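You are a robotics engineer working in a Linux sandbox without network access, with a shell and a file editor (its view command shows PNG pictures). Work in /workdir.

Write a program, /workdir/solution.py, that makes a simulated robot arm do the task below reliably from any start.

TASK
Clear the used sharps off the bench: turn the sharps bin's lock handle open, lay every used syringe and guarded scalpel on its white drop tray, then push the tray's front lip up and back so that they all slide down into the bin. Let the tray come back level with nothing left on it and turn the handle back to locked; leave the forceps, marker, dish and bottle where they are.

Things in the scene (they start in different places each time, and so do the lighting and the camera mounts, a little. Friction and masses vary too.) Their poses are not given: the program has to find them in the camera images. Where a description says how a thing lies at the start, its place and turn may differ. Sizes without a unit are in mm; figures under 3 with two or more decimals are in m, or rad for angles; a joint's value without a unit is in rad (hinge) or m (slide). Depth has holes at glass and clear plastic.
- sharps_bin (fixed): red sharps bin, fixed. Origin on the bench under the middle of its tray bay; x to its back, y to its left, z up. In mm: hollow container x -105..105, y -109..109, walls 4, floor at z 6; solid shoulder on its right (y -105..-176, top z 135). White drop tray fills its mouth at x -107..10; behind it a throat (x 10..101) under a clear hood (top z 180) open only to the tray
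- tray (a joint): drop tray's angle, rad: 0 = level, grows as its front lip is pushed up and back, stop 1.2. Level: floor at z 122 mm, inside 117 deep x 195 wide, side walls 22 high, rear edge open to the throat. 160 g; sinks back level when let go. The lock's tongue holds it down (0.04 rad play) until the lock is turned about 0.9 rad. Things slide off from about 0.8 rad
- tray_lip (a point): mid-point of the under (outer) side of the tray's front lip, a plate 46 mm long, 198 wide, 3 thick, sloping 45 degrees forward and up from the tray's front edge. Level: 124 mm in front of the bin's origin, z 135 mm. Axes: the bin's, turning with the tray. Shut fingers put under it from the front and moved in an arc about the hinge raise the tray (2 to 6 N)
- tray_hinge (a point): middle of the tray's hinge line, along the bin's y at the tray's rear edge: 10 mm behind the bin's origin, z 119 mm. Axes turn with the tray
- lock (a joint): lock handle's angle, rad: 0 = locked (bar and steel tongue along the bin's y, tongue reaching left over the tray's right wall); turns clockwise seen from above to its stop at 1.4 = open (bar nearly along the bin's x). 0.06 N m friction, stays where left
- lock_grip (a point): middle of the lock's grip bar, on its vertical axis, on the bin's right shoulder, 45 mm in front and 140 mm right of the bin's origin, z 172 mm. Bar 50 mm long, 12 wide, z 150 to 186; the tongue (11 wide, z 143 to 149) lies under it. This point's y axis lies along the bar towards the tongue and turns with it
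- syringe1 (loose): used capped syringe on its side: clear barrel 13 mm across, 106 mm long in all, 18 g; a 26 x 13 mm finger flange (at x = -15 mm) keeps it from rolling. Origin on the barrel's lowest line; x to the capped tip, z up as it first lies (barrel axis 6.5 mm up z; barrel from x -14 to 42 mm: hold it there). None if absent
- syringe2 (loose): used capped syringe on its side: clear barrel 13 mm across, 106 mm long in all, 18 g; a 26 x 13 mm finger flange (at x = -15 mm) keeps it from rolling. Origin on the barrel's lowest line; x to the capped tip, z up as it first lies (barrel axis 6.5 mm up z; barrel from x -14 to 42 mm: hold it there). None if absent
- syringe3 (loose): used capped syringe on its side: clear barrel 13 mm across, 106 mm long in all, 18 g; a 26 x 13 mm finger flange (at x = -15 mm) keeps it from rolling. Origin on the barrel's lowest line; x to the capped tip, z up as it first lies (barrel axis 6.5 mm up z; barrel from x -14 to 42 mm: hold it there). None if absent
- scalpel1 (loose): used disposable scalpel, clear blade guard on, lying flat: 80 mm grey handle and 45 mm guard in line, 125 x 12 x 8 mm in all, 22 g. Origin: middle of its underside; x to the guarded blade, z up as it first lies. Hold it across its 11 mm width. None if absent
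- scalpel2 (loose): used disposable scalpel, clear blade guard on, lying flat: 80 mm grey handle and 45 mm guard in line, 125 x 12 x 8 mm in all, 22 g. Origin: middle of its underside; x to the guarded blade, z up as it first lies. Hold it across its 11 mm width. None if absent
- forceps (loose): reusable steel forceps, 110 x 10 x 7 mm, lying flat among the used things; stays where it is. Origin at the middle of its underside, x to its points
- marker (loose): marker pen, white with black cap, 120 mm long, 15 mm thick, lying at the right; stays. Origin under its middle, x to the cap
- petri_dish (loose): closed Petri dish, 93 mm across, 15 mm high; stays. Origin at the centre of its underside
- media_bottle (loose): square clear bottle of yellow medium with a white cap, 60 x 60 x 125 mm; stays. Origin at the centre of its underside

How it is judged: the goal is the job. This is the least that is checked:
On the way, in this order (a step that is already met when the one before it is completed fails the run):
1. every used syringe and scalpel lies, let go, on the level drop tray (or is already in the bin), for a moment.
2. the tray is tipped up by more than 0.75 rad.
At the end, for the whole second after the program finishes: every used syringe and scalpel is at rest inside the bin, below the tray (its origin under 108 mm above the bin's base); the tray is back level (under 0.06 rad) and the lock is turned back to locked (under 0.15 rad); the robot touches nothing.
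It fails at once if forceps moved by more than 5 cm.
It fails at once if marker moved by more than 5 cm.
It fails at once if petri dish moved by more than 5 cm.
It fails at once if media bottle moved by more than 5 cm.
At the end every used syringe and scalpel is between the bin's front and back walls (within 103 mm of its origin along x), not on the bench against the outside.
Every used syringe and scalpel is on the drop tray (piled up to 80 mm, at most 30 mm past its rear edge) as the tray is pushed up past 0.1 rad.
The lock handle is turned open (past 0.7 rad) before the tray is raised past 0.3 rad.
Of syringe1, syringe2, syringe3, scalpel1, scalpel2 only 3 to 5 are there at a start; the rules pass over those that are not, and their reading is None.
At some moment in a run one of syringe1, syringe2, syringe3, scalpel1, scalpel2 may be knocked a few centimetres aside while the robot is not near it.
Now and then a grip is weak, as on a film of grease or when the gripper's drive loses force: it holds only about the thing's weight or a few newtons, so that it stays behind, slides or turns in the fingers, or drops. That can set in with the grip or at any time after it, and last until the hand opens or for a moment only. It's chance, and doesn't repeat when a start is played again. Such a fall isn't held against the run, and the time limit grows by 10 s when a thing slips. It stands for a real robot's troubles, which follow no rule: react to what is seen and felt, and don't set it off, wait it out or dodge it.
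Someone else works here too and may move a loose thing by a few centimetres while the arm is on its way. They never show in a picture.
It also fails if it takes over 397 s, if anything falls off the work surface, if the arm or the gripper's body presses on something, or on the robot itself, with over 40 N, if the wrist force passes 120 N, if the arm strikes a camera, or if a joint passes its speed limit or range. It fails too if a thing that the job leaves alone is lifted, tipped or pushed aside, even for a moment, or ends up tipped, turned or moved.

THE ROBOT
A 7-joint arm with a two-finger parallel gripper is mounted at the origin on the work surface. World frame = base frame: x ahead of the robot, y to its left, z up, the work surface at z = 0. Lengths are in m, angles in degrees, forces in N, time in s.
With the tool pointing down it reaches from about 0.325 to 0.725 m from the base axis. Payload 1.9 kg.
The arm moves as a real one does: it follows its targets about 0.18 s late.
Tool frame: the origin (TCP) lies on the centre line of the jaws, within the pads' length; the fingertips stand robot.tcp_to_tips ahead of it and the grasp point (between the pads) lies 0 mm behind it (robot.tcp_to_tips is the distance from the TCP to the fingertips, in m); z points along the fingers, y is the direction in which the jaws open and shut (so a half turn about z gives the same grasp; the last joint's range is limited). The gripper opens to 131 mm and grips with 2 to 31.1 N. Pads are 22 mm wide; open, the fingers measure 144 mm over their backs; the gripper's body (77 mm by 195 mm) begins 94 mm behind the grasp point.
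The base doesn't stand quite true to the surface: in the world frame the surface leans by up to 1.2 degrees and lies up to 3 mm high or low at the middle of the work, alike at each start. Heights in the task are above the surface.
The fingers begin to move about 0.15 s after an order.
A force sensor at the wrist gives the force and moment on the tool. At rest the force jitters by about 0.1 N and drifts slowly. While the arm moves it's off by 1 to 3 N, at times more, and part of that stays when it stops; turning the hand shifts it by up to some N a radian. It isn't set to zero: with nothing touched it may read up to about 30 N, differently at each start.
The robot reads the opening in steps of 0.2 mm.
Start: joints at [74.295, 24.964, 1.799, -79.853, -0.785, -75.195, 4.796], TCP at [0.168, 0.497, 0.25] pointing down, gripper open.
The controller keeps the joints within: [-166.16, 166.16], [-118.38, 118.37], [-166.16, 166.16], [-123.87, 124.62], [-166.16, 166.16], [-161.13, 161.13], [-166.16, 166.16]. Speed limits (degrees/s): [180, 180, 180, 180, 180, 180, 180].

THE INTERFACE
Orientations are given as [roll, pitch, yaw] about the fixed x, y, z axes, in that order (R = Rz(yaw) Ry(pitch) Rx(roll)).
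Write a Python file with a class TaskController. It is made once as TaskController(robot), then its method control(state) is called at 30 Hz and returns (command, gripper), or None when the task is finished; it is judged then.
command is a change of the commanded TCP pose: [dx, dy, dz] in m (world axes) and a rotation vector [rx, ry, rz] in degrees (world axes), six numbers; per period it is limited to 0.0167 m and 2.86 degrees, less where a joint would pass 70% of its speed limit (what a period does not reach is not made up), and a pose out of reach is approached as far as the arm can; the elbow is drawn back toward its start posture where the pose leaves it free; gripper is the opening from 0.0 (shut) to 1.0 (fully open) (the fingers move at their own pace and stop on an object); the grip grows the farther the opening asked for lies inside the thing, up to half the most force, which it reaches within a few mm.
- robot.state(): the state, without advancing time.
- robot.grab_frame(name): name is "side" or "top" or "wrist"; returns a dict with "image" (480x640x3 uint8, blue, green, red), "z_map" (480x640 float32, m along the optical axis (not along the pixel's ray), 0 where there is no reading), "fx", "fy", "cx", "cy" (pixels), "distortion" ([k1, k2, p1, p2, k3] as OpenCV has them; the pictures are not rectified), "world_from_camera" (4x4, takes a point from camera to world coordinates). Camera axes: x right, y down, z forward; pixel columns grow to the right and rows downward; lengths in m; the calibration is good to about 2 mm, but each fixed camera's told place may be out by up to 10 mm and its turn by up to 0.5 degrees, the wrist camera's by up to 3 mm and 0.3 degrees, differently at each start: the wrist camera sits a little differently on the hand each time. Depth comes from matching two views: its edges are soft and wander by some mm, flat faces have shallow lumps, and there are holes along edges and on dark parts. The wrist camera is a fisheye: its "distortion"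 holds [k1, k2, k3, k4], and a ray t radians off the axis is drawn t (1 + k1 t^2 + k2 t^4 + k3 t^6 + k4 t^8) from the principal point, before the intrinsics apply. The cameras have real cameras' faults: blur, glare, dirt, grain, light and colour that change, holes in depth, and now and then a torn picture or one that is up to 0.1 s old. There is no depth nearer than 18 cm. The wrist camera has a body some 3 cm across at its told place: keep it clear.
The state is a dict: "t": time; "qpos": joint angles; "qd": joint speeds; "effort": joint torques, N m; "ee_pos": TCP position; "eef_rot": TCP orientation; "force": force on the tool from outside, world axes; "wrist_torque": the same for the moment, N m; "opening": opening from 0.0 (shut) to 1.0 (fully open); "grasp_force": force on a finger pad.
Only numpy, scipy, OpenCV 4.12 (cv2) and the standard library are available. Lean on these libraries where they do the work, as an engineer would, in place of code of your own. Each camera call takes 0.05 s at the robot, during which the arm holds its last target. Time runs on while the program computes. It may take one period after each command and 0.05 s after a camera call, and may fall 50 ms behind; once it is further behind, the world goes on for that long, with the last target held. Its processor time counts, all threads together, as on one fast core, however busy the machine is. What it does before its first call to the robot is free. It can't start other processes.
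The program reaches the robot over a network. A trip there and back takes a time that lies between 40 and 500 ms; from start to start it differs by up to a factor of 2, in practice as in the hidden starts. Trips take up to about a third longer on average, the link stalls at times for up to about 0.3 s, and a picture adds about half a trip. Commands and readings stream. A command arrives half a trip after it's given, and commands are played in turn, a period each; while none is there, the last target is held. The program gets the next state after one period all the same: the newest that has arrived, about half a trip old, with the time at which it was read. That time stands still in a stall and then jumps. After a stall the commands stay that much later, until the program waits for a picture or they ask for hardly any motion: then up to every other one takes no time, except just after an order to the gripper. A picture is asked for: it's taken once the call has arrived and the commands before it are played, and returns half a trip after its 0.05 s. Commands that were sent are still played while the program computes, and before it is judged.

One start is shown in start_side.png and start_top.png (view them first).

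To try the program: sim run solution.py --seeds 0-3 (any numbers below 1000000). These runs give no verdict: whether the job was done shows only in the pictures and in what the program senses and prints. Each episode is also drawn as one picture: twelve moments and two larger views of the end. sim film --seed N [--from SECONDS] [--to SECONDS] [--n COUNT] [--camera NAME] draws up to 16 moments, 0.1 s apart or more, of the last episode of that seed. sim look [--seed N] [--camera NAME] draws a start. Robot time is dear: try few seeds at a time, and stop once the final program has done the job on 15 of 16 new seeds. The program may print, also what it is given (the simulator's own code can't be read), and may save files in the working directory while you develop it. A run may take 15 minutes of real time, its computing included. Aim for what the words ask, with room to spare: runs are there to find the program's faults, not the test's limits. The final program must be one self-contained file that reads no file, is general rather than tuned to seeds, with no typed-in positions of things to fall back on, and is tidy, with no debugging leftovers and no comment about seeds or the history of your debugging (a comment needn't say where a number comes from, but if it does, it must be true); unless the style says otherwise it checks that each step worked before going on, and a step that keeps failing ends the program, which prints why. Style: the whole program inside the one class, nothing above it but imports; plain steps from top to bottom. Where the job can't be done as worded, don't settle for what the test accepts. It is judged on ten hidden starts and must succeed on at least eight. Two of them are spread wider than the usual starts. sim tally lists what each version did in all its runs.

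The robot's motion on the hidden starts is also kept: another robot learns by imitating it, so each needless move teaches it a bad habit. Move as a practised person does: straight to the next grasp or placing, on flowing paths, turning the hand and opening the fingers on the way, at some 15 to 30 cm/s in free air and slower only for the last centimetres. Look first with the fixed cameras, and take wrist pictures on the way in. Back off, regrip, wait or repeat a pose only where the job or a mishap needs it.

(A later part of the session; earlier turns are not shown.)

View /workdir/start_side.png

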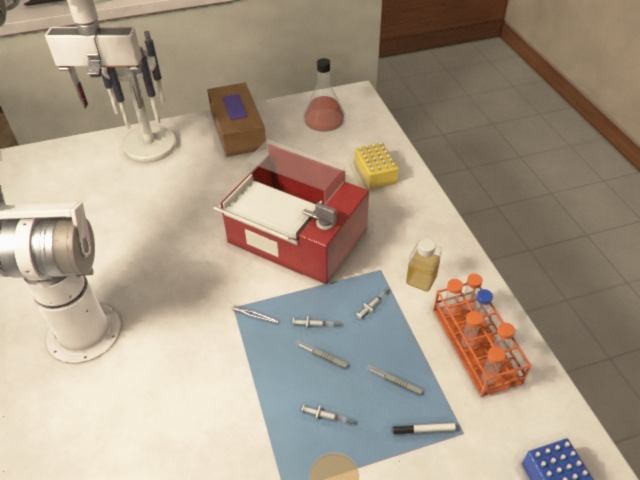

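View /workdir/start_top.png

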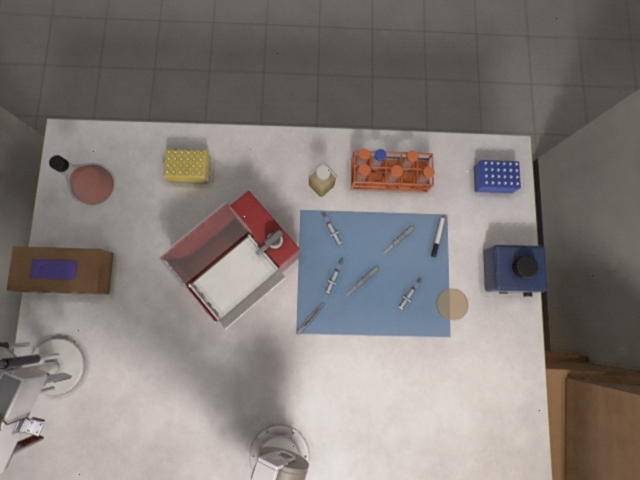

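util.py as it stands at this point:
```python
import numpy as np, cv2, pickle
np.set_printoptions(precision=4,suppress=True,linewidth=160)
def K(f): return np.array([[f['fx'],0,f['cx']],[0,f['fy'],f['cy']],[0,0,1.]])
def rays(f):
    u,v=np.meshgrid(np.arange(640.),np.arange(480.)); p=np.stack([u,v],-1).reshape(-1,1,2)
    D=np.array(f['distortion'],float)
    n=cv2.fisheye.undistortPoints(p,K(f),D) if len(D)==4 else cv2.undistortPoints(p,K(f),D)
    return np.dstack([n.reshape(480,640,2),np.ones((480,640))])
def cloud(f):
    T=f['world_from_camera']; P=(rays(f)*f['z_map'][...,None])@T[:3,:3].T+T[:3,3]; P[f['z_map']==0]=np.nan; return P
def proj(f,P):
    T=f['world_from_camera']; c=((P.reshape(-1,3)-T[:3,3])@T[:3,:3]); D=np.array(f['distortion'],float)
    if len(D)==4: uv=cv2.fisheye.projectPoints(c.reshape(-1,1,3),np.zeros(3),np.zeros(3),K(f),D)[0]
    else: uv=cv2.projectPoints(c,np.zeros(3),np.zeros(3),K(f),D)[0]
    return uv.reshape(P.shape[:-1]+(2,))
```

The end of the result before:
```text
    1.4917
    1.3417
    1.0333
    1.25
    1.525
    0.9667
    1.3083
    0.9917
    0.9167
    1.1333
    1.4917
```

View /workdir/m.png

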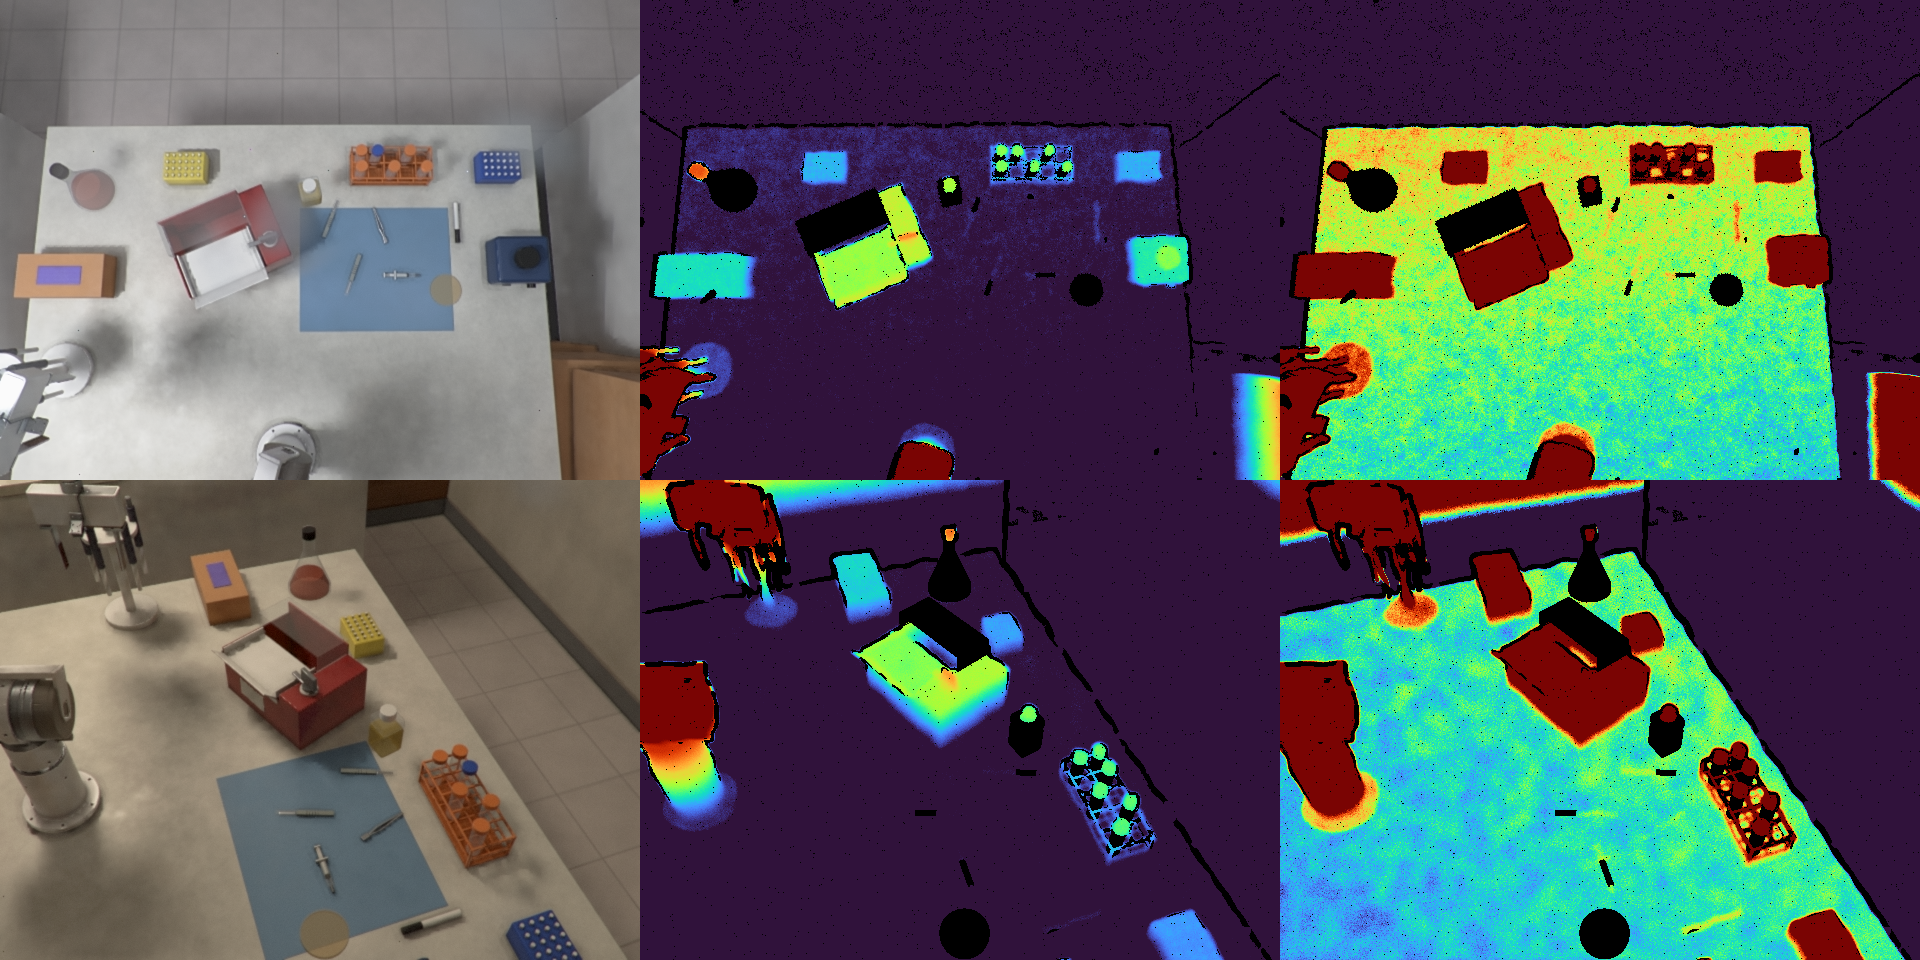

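```bash
cd /workdir; cat >> util.py <<'E'
def ortho(f,x0,x1,y0,y1,z,res,img=None,interp=cv2.INTER_LINEAR):
    X,Y=np.meshgrid(np.arange(x1,x0,-res),np.arange(y1,y0,-res),indexing='ij')
    Z=z(X,Y) if callable(z) else np.full_like(X,z)
    uv=proj(f,np.dstack([X,Y,Z])).astype('f4')
    return cv2.remap(f['image'] if img is None else img,uv[...,0],uv[...,1],interp)
def plane(f):
    P=cloud(f).reshape(-1,3);P=P[np.isfinite(P[:,0])];P=P[(P[:,0]>.15)&(P[:,0]<.8)&(abs(P[:,1]+.1)<.55)&(abs(P[:,2])<.04)]
    A=np.c_[P[:,:2],np.ones(len(P))];m=np.ones(len(P),bool)
    for t in(.015,.008,.006,.006):
        c=np.linalg.lstsq(A[m],P[m,2],rcond=None)[0];m=abs(A@c-P[:,2])<t
    return c
E
python3 -c "
from util import *
o=[]
for s in range(12):
    d=pickle.load(open(f'data/s{s}.pkl','rb'));r=[]
    for n in ['top','side']:
        f=d[n][0];c=plane(f);print(s,n,c,c@[.5,-.1,1])
        z=lambda X,Y:c[0]*X+c[1]*Y+c[2]+.007
        a=ortho(f,.25,.8,-.6,.05,z,.0014);h=ortho(f,.25,.8,-.6,.05,z,.0014,(f['z_map']==0).astype('u1')*255)
        a[...,1]=np.where(h>128,255,a[...,1]);r.append(a)
    o.append(np.hstack(r))
cv2.imwrite('m.png',np.vstack([np.hstack(o[i:i+2]) for i in range(0,12,2)]))
"
```

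View /workdir/m.png

```text
0 top [ 0.0157  0.0016 -0.0085] -0.0008188022448075843
0 side [ 0.0086  0.0042 -0.0117] -0.007816006050095577
1 top [ 0.0142  0.0076 -0.0084] -0.0020521126064508097
1 side [ 0.0125 -0.0017 -0.0138] -0.0074385609018995545
2 top [ 0.0207  0.0017 -0.0023] 0.007855036673390815
2 side [ 0.0237  0.0037 -0.0118] -0.00035599460834727197
3 top [ 0.0147 -0.0052 -0.0053] 0.002559192766680602
3 side [ 0.0195 -0.0088 -0.0197] -0.00903229926359582
4 top [ 0.0142  0.0003 -0.0185] -0.011398433345842791
4 side [ 0.0128  0.004  -0.0076] -0.0016579106395762447
5 top [ 0.0157  0.0007 -0.0143] -0.006470884293524491
5 side [ 0.0178  0.0036 -0.0024] 0.006093005670135522
6 top [ 0.0178 -0.0065 -0.0119] -0.0023709473308179685
6 side [ 0.0226 -0.0011 -0.0101] 0.0013626263655251106
7 top [ 0.0232 -0.001  -0.012 ] -0.00033652997896479846
7 side [ 0.0155  0.0003 -0.0114] -0.003712703241465736
8 top [ 0.0169 -0.0002 -0.0101] -0.0016433214192867942
8 side [ 0.0141 -0.0048 -0.0108] -0.003312582878191077
9 top [ 0.0175 -0.0008 -0.009 ] -0.00014748766600336527
9 side [ 0.0131  0.0061 -0.0132] -0.0072187190292220425
10 top [ 0.0145  0.0064 -0.0117] -0.005106508361698011
10 side [ 0.013   0.0063 -0.005 ] 0.0008312530025318355
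11 top [ 0.0112 -0.0013 -0.006 ] -0.000310314319462243
11 side [ 0.018   0.0027 -0.0009] 0.007815342667214144
```

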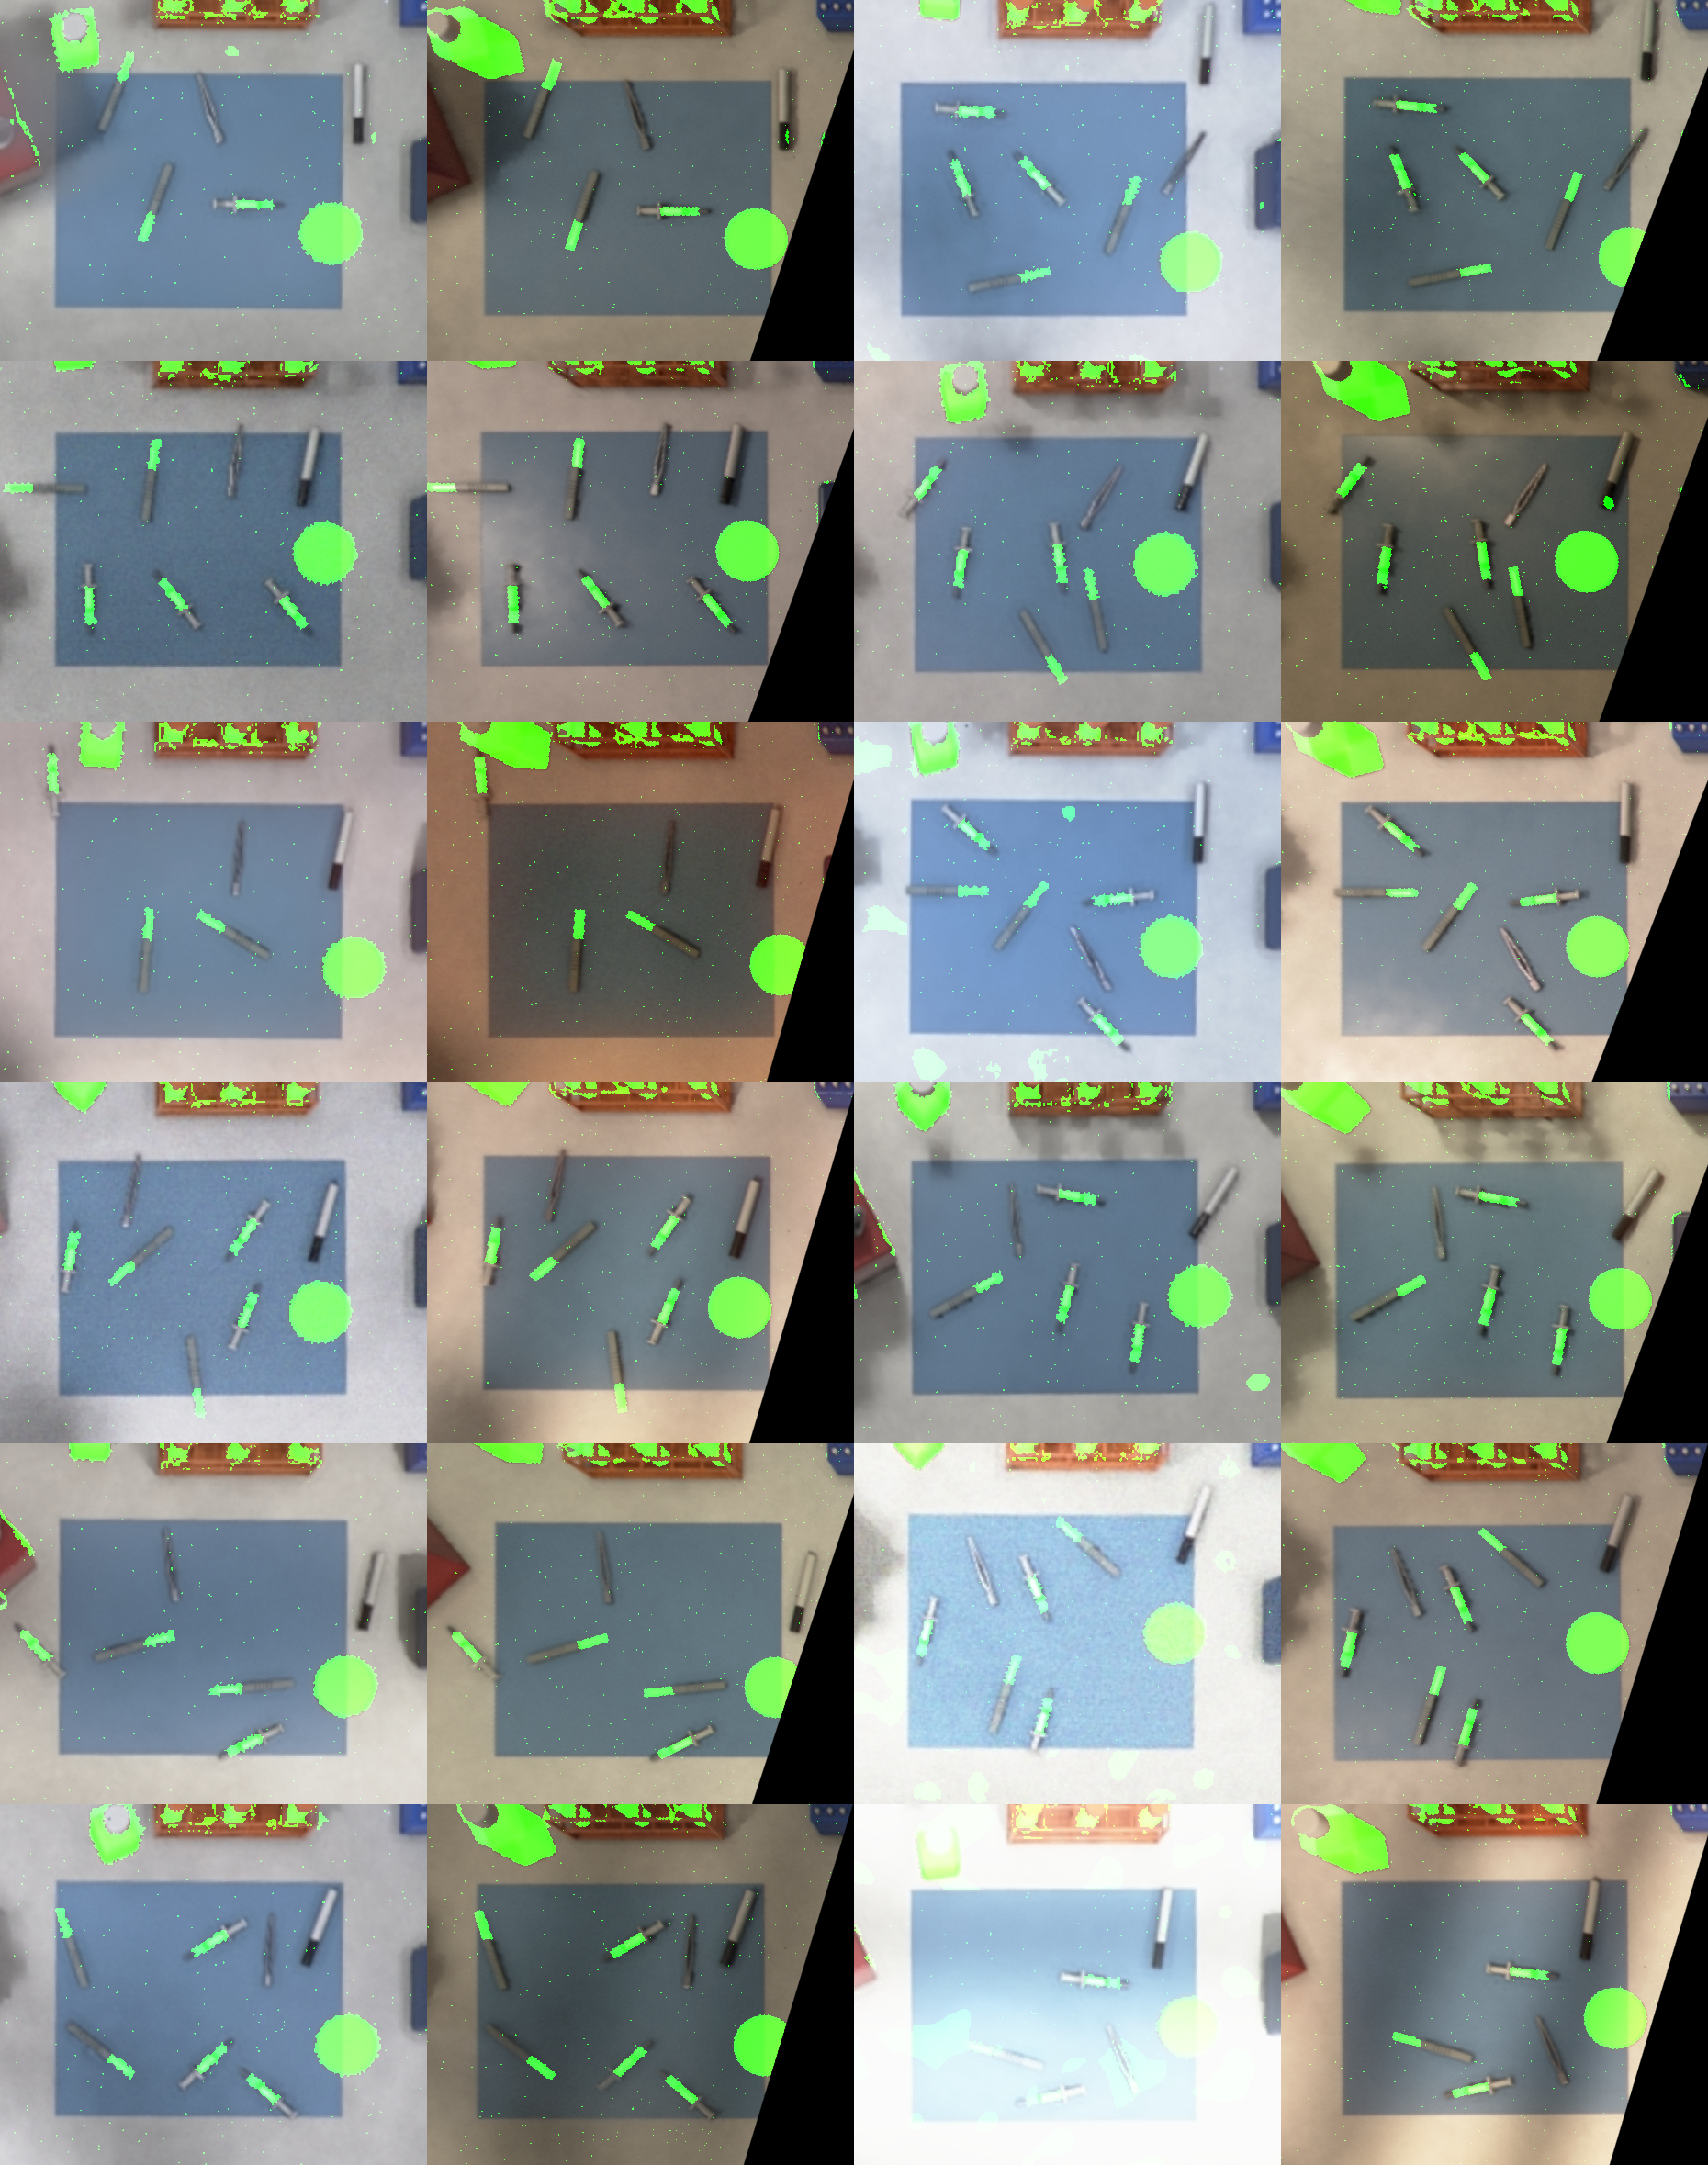

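```bash
cd /workdir; python3 -c "
from util import *
d=pickle.load(open('data/s0.pkl','rb'));f=d['top'][0];P=cloud(f)
for n,(u,v) in dict(lock=(268,237),lipL=(197,305),lipR=(266,276),tray=(225,262),syr=(392,275),stand=(70,372)).items(): print(n,P[v,u])
P=cloud(d['wrist'][0]); z=P[...,2]; m=(z>.15)&(P[...,1]>.52);print(np.nanmin(P[m],0),np.nanmax(P[m],0))
"
cat > ex.py <<'E'
import numpy as np, pickle
from scipy.spatial.transform import Rotation as R
class TaskController:
    def __init__(s, robot):
        s.r=robot; s.log=[]; s.pics=[]; st=robot.state()
        s.p=np.array([.168,.497,.25]); s.R=s.rot(71.35); s.g=1.; s.gen=s.run()
    def rot(s,yaw,pitch=0,az=0):
        return R.from_rotvec(np.radians(-pitch)*np.array([-np.sin(np.radians(az)),np.cos(np.radians(az)),0]))*R.from_euler('xyz',[180,0,yaw],degrees=True)
    def control(s,st):
        s.st=st; s.log.append((st,s.p.copy(),s.R.as_quat(),s.g))
        c=next(s.gen,None)
        if c is None:
            pickle.dump((s.log,s.pics),open('data/ex.pkl','wb')); return None
        return c,s.g
    def move(s,p,Rt,T):
        p0,R0=s.p.copy(),s.R; rv=(Rt*R0.inv()).as_rotvec(); n=int(T*30)
        for i in range(1,n+1):
            u=i/n;u=u**3*(10-15*u+6*u*u); q=p0+(np.array(p)-p0)*u; Rq=R.from_rotvec(rv*u)*R0
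            c=np.r_[q-s.p,(Rq*s.R.inv()).as_rotvec(degrees=True)]; s.p,s.R=q,Rq; yield c
    def wait(s,T):
        for i in range(int(T*30)): yield np.zeros(6)
    def pic(s,n):
        f=s.r.grab_frame(n); s.pics.append((n,f,s.r.state(),s.p.copy(),s.R.as_quat(),len(s.log)))
    def run(s):
        yield from s.wait(.5)
        s.g=.3
        yield from s.move([.33,.25,.26],s.rot(40),2.); yield from s.wait(.3); s.pic('wrist')
        yield from s.move([.47,.03,.23],s.rot(20),1.8); yield from s.wait(.3); s.pic('wrist'); yield from s.wait(1.)
        s.pic('wrist')
        yield from s.move([.46,-.15,.20],s.rot(-20),1.5)
        yield from s.move([.46,-.3,.10],s.rot(-90),1.8);s.pic('wrist'); yield from s.wait(.3); s.pic('wrist')
        yield from s.move([.46,-.3,.05],s.rot(-90),1.); yield from s.wait(.3); s.pic('wrist')
        s.g=0
        yield from s.move([.40,-.15,.22],s.rot(-20),2.); yield from s.wait(.7); s.pic('wrist')
        yield from s.move([.40,-.15,.18],s.rot(-20,30,-20),2.); yield from s.wait(.7)
        yield from s.move([.40,-.15,.18],s.rot(-20,55,-20),2.); yield from s.wait(.7); s.pic('side')
        yield from s.move([.52,-.15,.25],s.rot(20,40,30),2.); yield from s.wait(.7)
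E
sim run ex.py --seeds 0-0
```

```text
lock [0.5702 0.0375 0.1787]
lipL [0.4032 0.2211 0.1413]
lipR [0.4785 0.0496 0.1114]
tray [0.5149 0.1558 0.1253]
syr [ 0.4874 -0.2993  0.0121]
stand [nan nan nan]
[-1.858   0.52    0.1501] [0.1079 0.8624 0.2434]
seed 0: ran (27.87 s)
  peaks (forces smoothed over 0.04 s; joint_speed as a share of its limit): {'wrist_N': 0.77, 'joint_speed': 0.68}
seed 0 drawn, picture: /workdir/pics/film_13_0.png
1 run
```

View /workdir/pics/film_13_0.png

```bash
cd /workdir; python3 -c "import matplotlib; print(matplotlib.__version__)"; python3 -c "
from util import *
from scipy.spatial.transform import Rotation as R
log,pics=pickle.load(open('data/ex.pkl','rb'))
for i,(st,p,q,g) in enumerate(log):
    if i%8==0: print(i,'%.2f'%st['t'],(st['ee_pos']-p)*1000,np.round((R.from_euler('xyz',st['eef_rot'],degrees=True)*R.from_quat(q).inv()).as_rotvec(degrees=True),1),np.round(st['qpos'],0),np.round(st['force'],1),'%.2f'%st['opening'])
ims=[]
for n,f,st,p,q,i in pics:
    T=f['world_from_camera'];Rm=R.from_euler('xyz',st['eef_rot'],degrees=True).as_matrix()
    print(n,i,st['t'],Rm.T@(T[:3,3]-st['ee_pos']),st['ee_pos']-p)
    a=f['image'].copy();b=a.copy();b[f['z_map']==0]=(0,255,0);ims.append(np.hstack([a,b]))
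print(Rm.T@T[:3,:3])
cv2.imwrite('m.png',np.vstack([ims[i] for i in (0,1,4,5)]))
"
```

View /workdir/m.png

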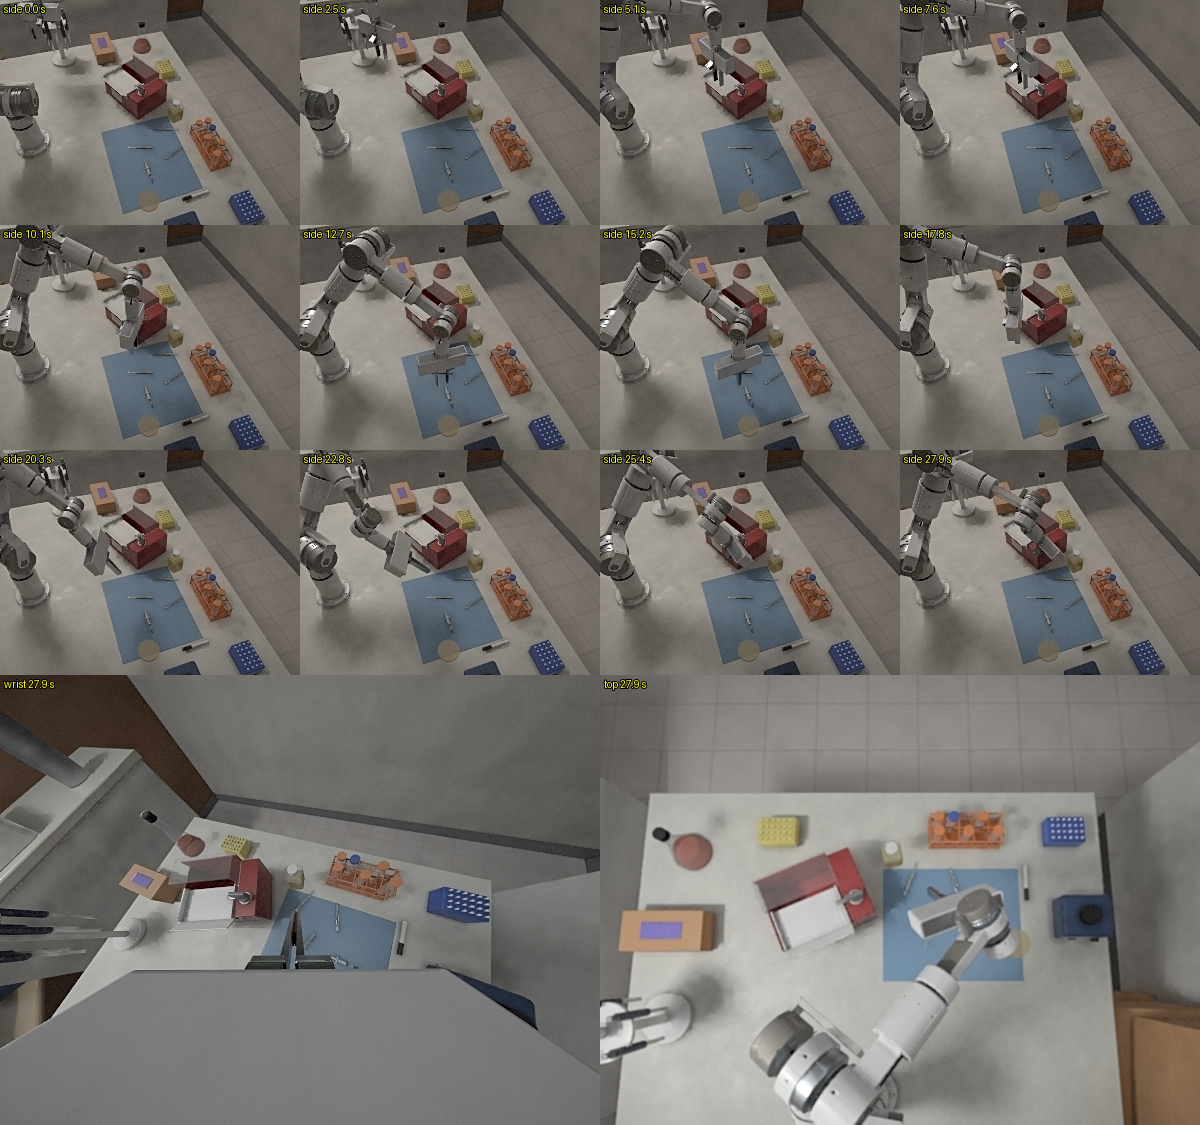

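```text
0 0.00 [-1.0245  0.3339 -5.5033] [-0.5  0.3  0. ] [ 74.  25.   2. -80.  -1. -75.   5.] [  7.4  14.6 -24.4] 1.00
8 0.09 [-1.0051  0.361  -5.4098] [-0.5  0.3  0. ] [ 74.  25.   2. -80.  -1. -75.   5.] [  7.4  14.5 -24.2] 1.00
16 0.36 [-1.0054  0.4105 -5.4212] [-0.5  0.3  0. ] [ 74.  25.   2. -80.  -1. -75.   5.] [  7.4  14.4 -24.3] 1.00
24 0.63 [-5.3135  6.9711 -5.6848] [-0.5  0.3  0.8] [ 74.  25.   2. -80.  -1. -75.   5.] [  7.4  14.6 -24.6] 1.00
32 0.89 [-23.9597  35.4133  -6.82  ] [-0.5  0.3  4.4] [ 74.  25.   2. -80.  -1. -75.   5.] [  7.5  14.5 -24.4] 0.96
40 1.17 [-51.0968  77.9355  -4.9398] [-0.1  0.1  9.8] [ 74.  24.   1. -81.  -0. -75.   5.] [  7.5  14.9 -24.9] 0.52
48 1.42 [-72.7993 111.7886  -4.9082] [ 0.  -0.  14.1] [ 72.  22.  -1. -84.   0. -74.   5.] [  7.   15.  -25.2] 0.30
56 1.70 [-73.2356 113.4576  -4.2693] [ 0.  -0.1 14.3] [ 69.  19.  -4. -89.   1. -72.   4.] [  7.9  14.8 -24.5] 0.30
64 1.96 [-57.5592  89.8896  -3.1785] [ 0.1 -0.1 11.3] [ 64.  16.  -8. -93.   2. -72.   3.] [  9.2  13.3 -24.5] 0.30
72 2.23 [-28.8627  45.4531  -1.3071] [ 0.1 -0.1  5.7] [ 59.  14. -11. -95.   3. -71.   1.] [  8.6  14.5 -24.1] 0.30
80 2.50 [-7.6342 12.5897 -0.5588] [ 0.  -0.1  1.5] [ 55.  14. -13. -95.   3. -71.  -0.] [  8.5  13.8 -24.6] 0.30
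88 3.34 [-0.4768  1.2256 -0.3887] [0.  0.  0.1] [ 52.  13. -12. -96.   3. -71.  -0.] [  8.8  14.  -24.5] 0.30
96 3.60 [-10.6502  17.2029   1.7909] [0.  0.  1.5] [ 52.  13. -12. -96.   3. -71.  -0.] [  8.7  14.1 -24.5] 0.30
104 3.87 [-36.7067  57.7489   7.3274] [-0.   0.   5.2] [ 52.  13. -12. -96.   3. -71.  -0.] [  8.8  14.3 -24.5] 0.30
112 4.15 [-61.7358  97.9193  13.4461] [ 0.  -0.1  8.9] [ 49.  13. -12. -96.   3. -71.  -2.] [  8.8  13.5 -24.5] 0.30
120 4.42 [-70.5326 110.9118  14.5062] [-0.   0.  10.1] [ 43.  14. -14. -96.   4. -70.  -5.] [  7.7  14.4 -24.2] 0.30
128 4.68 [-56.3374  89.0138  11.351 ] [-0.   0.1  8. ] [ 35.  17. -15. -94.   5. -69. -10.] [  8.6  11.8 -23.7] 0.30
136 4.95 [-29.3621  45.8432   5.0785] [-0.1  0.1  4.1] [ 27.  20. -16. -92.   6. -69. -14.] [  9.8  13.4 -24.3] 0.30
144 5.21 [-8.11   11.1288  0.1391] [-0.1  0.1  0.9] [ 21.  22. -15. -89.   6. -69. -16.] [  9.7  12.3 -24.9] 0.30
152 6.07 [ 0.0447  0.4546 -0.4732] [ 0.  0. -0.] [ 18.  23. -13. -89.   5. -69. -16.] [  9.4  13.3 -24.2] 0.30
160 6.33 [ 0.0534  0.4    -0.4967] [-0.  0. -0.] [ 18.  22. -13. -89.   5. -69. -16.] [  9.4  13.2 -24.5] 0.30
168 6.59 [ 0.0524  0.3739 -0.4876] [ 0.  0. -0.] [ 17.  22. -12. -89.   5. -69. -16.] [  9.4  13.4 -24.5] 0.30
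176 6.87 [ 0.0548  0.3332 -0.4778] [ 0. -0. -0.] [ 16.  22. -11. -89.   4. -69. -15.] [  9.3  13.3 -24.5] 0.30
184 7.71 [0.3522 5.6681 0.3808] [-0.   0.   1.2] [ 15.  22.  -9. -90.   4. -69. -15.] [  9.3  13.3 -24.4] 0.30
192 7.98 [ 2.16   38.1493  5.7771] [0.  0.  8.4] [ 15.  22.  -9. -90.   4. -69. -15.] [  9.4  13.3 -24.5] 0.30
200 8.24 [ 5.0426 87.7688 13.994 ] [ 0.  -0.  19.3] [ 14.  21.  -9. -90.   4. -69. -14.] [  9.5  13.7 -23.9] 0.30
208 8.52 [  6.347  107.4877  17.7838] [ 0.  -0.1 23.8] [ 11.  22. -11. -91.   4. -68. -11.] [  8.9  14.1 -24.3] 0.30
216 8.78 [ 4.2003 80.9338 12.6224] [ 0.   0.1 17.9] [  6.  23. -13. -91.   6. -67.  -7.] [ 11.4  12.5 -24.6] 0.30
224 9.05 [ 1.0668 32.0224  4.2563] [-0.   0.1  7.2] [  1.  25. -15. -90.   7. -66.  -3.] [  8.9  10.7 -24. ] 0.30
232 9.31 [-0.2747 12.1116  4.8814] [-0.   0.1  4.4] [ -2.  26. -15. -89.   7. -66.  -0.] [  9.5  10.6 -24.6] 0.30
240 9.58 [ 0.7367 32.1844 20.1474] [ 0.  -0.  14.6] [ -4.  26. -14. -89.   7. -66.   1.] [  9.8  11.4 -24.3] 0.30
248 9.85 [ 0.4873 62.6021 41.767 ] [-0.1 -0.1 29. ] [ -5.  27. -14. -89.   7. -65.   4.] [  9.5  11.3 -23.6] 0.30
256 10.11 [ 0.1949 81.7813 53.0478] [ 0.   0.  37.6] [ -7.  29. -14. -89.   8. -64.  11.] [  9.9  10.4 -24.6] 0.30
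264 10.38 [ 0.3037 74.0229 47.3082] [ 0.1  0.1 34. ] [-10.  33. -16. -87.  10. -61.  22.] [  8.9   9.5 -24.8] 0.30
272 10.65 [ 0.0764 44.1769 26.7502] [ 0.1  0.1 20.1] [-14.  37. -18. -85.  12. -60.  35.] [  8.9   8.6 -23.5] 0.30
280 11.52 [ 0.4194  0.4777 -0.5738] [-0. -0.  0.] [-19.  42. -17. -82.  13. -58.  51.] [  7.2   9.2 -24.4] 0.30
288 12.39 [ 0.0403  0.3366 -0.0508] [-0. -0. -0.] [-20.  41. -15. -83.  11. -58.  52.] [  7.4   9.3 -24.4] 0.30
296 12.66 [ 0.0676  0.3914 12.5675] [-0.  0. -0.] [-20.  41. -15. -83.  11. -58.  52.] [  7.6   9.4 -24.1] 0.30
304 12.92 [ 0.1883  0.2608 35.5068] [-0. -0. -0.] [-21.  41. -14. -83.  11. -57.  53.] [  7.3   9.1 -24.3] 0.30
312 13.18 [ 0.3694  0.082  36.4622] [-0.  -0.1 -0. ] [-21.  41. -13. -84.  10. -56.  53.] [  7.3   9.3 -23.8] 0.30
320 13.45 [-0.11    0.4149 12.8565] [ 0.  0. -0.] [-22.  43. -11. -86.   9. -53.  54.] [  7.1   9.8 -23.6] 0.30
328 14.29 [ 0.2137 -0.047  -0.9749] [-0.   0.  -0.2] [-24.  43.  -8. -87.   7. -51.  55.] [  7.3   9.5 -24.3] 0.30
336 14.57 [  3.5411  -8.3083 -10.3505] [-0.   0.  -4.1] [-24.  43.  -8. -87.   7. -51.  55.] [  7.3   9.3 -24.1] 0.30
344 14.83 [ 12.1087 -30.2547 -35.3459] [  0.    0.  -14.3] [-24.  43.  -8. -87.   7. -51.  55.] [  6.9   9.2 -24.7] 0.11
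352 15.09 [ 22.3815 -55.8825 -64.0622] [  0.   -0.  -26.2] [-24.  41.  -6. -89.   5. -51.  53.] [  7.    9.8 -24.5] 0.00
360 15.36 [ 27.9371 -70.6834 -79.5115] [  0.   -0.1 -32.9] [-24.  36.  -4. -92.   3. -52.  46.] [  8.5   8.5 -25.1] 0.00
368 15.64 [ 25.6812 -64.2693 -71.2368] [  0.   -0.2 -29.9] [-23.  28.  -1. -97.   1. -55.  34.] [  9.9   8.7 -24.3] 0.00
376 15.89 [ 18.419  -45.9391 -49.7354] [ -0.   -0.3 -21.4] [ -22.   22.    1. -100.   -1.  -59.   23.] [ 10.1  10.4 -24.9] 0.00
384 16.18 [  7.3145 -19.0088 -18.7704] [-0.1 -0.3 -8.8] [ -20.   16.    3. -101.   -1.  -62.   12.] [  9.2  10.9 -24. ] 0.00
392 16.40 [ 1.7464 -5.8155 -3.5431] [-0.2 -0.3 -2.6] [ -19.   14.    4. -101.   -1.  -64.    8.] [  8.7  10.8 -23.8] 0.00
400 16.70 [-0.3848 -0.009  -0.5243] [-0.  -0.  -0.2] [ -18.   13.    4. -101.   -1.  -65.    6.] [  9.4  11.5 -24.4] 0.00
408 17.62 [ 0.057   0.3871 -0.4596] [ 0.  0. -0.] [ -17.   14.    2. -101.   -0.  -65.    5.] [  9.7  11.3 -24.5] 0.00
416 17.89 [0.054  0.3642 1.341 ] [ 0.5  1.3 -0. ] [ -17.   14.    2. -101.   -0.  -65.    5.] [  9.6  11.4 -24.3] 0.00
424 18.15 [0.2898 0.2625 6.9634] [ 1.9  5.1 -0. ] [ -17.   14.    1. -101.   -0.  -65.    5.] [  9.5  11.3 -24.4] 0.00
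432 18.42 [ 0.262   0.2915 13.3483] [ 3.6  9.9 -0. ] [ -16.   13.    1. -102.   -0.  -63.    5.] [  9.4  11.4 -24. ] 0.00
440 18.68 [ 0.1612  0.6188 17.9424] [ 4.7 12.9 -0. ] [ -14.   11.   -1. -107.   -0.  -57.    5.] [  9.4  11.6 -24. ] 0.00
448 18.95 [ 0.1446  0.3944 17.8892] [ 4.6 12.6 -0.1] [ -12.    8.   -3. -113.   -1.  -47.    6.] [  9.8  11.9 -23.9] 0.00
456 19.23 [-0.0458  0.2695 12.8208] [ 3.2  8.9 -0.1] [  -7.    5.   -7. -121.   -3.  -34.    8.] [  9.   11.6 -22.6] 0.00
464 19.48 [-0.3396  2.4121  4.9856] [2.  4.2 0.1] [  12.    8.  -26. -123.    2.  -24.    5.] [  9.   11.4 -23.4] 0.00
472 19.76 [-0.0158  2.3493  0.6212] [0.7 0.9 0.1] [  26.   12.  -40. -124.   14.  -18.   -5.] [  9.2  11.4 -23. ] 0.00
480 20.02 [0.3387 1.1565 0.2297] [ 0.2 -0.   0.1] [  28.   14.  -44. -124.   19.  -17.   -9.] [  9.4  11.6 -23. ] 0.00
488 20.27 [ 0.1095  0.4396 -0.2856] [ 0. -0. -0.] [  28.   14.  -44. -124.   19.  -17.   -9.] [  9.4  11.4 -22.9] 0.00
496 20.54 [ 0.0565  0.3628 -0.4635] [ 0.3  0.8 -0. ] [  28.   14.  -44. -124.   19.  -17.   -9.] [  9.4  11.5 -22.7] 0.00
504 20.80 [ 0.0968  0.3812 -0.458 ] [ 1.4  3.8 -0. ] [  29.   14.  -44. -124.   20.  -17.   -9.] [  9.5  11.4 -22.8] 0.00
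512 21.08 [ 0.1251  0.5926 -0.5633] [2.9 7.9 0. ] [  31.   15.  -47. -124.   25.  -16.  -14.] [  9.6  11.2 -22.8] 0.00
520 21.35 [-0.7034  1.4383 -1.6463] [ 4.1 10.9  0.2] [  35.   18.  -54. -124.   46.  -15.  -34.] [  9.3  11.6 -22.6] 0.00
528 21.62 [-12.4108   2.664  -11.6767] [ 6.3 15.  -0.7] [  38.   28.  -66. -124.   77.  -25.  -64.] [  9.   11.8 -23. ] 0.00
536 21.88 [ 0.8193 -4.3305 -5.5914] [ 5.7 14.9 -0.8] [  37.   40.  -76. -124.   95.  -38.  -80.] [  9.3  11.5 -22.3] 0.00
544 22.15 [ 19.9805 -11.0356   9.0191] [ 4.6 11.5 -0.6] [  36.   39.  -76. -124.  102.  -37.  -86.] [  9.1  11.7 -22.9] 0.00
552 22.43 [ 30.992  -15.6031  17.517 ] [ 3.8  9.  -0.6] [  35.   38.  -76. -124.  106.  -38.  -90.] [  9.   11.8 -22.3] 0.00
560 22.69 [ 34.4826 -17.002   20.9406] [ 3.7  8.1 -0.6] [  35.   38.  -76. -124.  107.  -38.  -91.] [  8.9  11.5 -22.3] 0.00
568 23.53 [ 34.8591 -17.2713  21.4284] [ 3.7  8.  -0.6] [  35.   38.  -76. -124.  108.  -38.  -91.] [  8.9  11.8 -22.3] 0.00
576 23.79 [ 31.6755 -17.2608  19.5594] [ 3.5  7.6 -1.8] [  35.   38.  -76. -124.  108.  -38.  -91.] [  8.9  11.6 -22.3] 0.00
584 24.07 [ 17.6881 -17.3689  11.3744] [ 2.4  6.  -6.7] [  35.   38.  -76. -124.  108.  -38.  -91.] [  8.7  11.9 -22.4] 0.00
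592 24.33 [ -5.6901 -16.7593  -2.7821] [  0.7   3.8 -14.2] [  34.   38.  -75. -123.  105.  -39.  -90.] [  8.7  11.4 -21.9] 0.00
600 24.61 [-19.8526 -16.2561 -11.4004] [ -1.3   1.9 -19.5] [  30.   38.  -74. -118.   97.  -43.  -87.] [  9.6  11.8 -21.8] 0.00
608 24.88 [-21.2457 -15.802  -13.2453] [ -2.8   1.8 -20.1] [  22.   37.  -71. -109.   86.  -51.  -84.] [  8.9  12.7 -22.2] 0.00
616 25.13 [ -9.8183 -15.6403  -7.046 ] [ -3.4   3.2 -15.8] [ 13.  37. -63. -98.  75. -59. -81.] [  9.   12.  -22.6] 0.00
624 25.40 [ 10.4668 -16.1927   5.0463] [-3.2  5.8 -8.3] [  5.  36. -55. -87.  66. -67. -78.] [  8.8  13.1 -22.5] 0.00
632 25.68 [ 26.6317 -16.9009  13.7684] [-2.8  8.  -2.2] [ -1.  36. -47. -80.  59. -72. -76.] [  8.9  13.1 -22.7] 0.00
640 25.93 [ 31.4548 -16.9205  16.9884] [-2.6  8.8 -0.2] [ -5.  35. -41. -78.  55. -72. -75.] [  9.3  12.9 -22.8] 0.00
648 26.21 [ 33.2057 -17.1896  19.3736] [-2.7  8.6  0.1] [ -7.  33. -37. -78.  52. -71. -73.] [  9.1  12.9 -23.1] 0.00
wrist 85 3.2167 [ 0.0759  0.0076 -0.1664] [ 0.      0.0005 -0.0005]
wrist 148 5.9 [ 0.0762  0.0075 -0.1664] [ 0.0001  0.0005 -0.0004]
wrist 178 7.475 [ 0.0759  0.0078 -0.1664] [ 0.0001  0.0003 -0.0005]
wrist 277 11.3917 [ 0.074   0.0071 -0.1664] [ 0.0003  0.0008 -0.001 ]
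wrist 286 12.2917 [ 0.0758  0.0077 -0.1663] [ 0.      0.0003 -0.0004]
wrist 325 14.175 [ 0.0758  0.0079 -0.166 ] [ 0.      0.0003 -0.0005]
wrist 406 17.5167 [ 0.0759  0.0079 -0.1664] [ 0.0001  0.0004 -0.0005]
side 568 23.5 [ 0.714  0.729 -0.539] [ 0.0349 -0.0173  0.0214]
[[ 0.7037 -0.4483 -0.5512]
 [-0.0352  0.7529 -0.6572]
 [ 0.7096  0.4819  0.514 ]]
Traceback (most recent call last):
  File "<string>", line 1, in <module>
    import matplotlib; print(matplotlib.__version__)
    ^^^^^^^^^^^^^^^^^
ModuleNotFoundError: No module named 'matplotlib'
```

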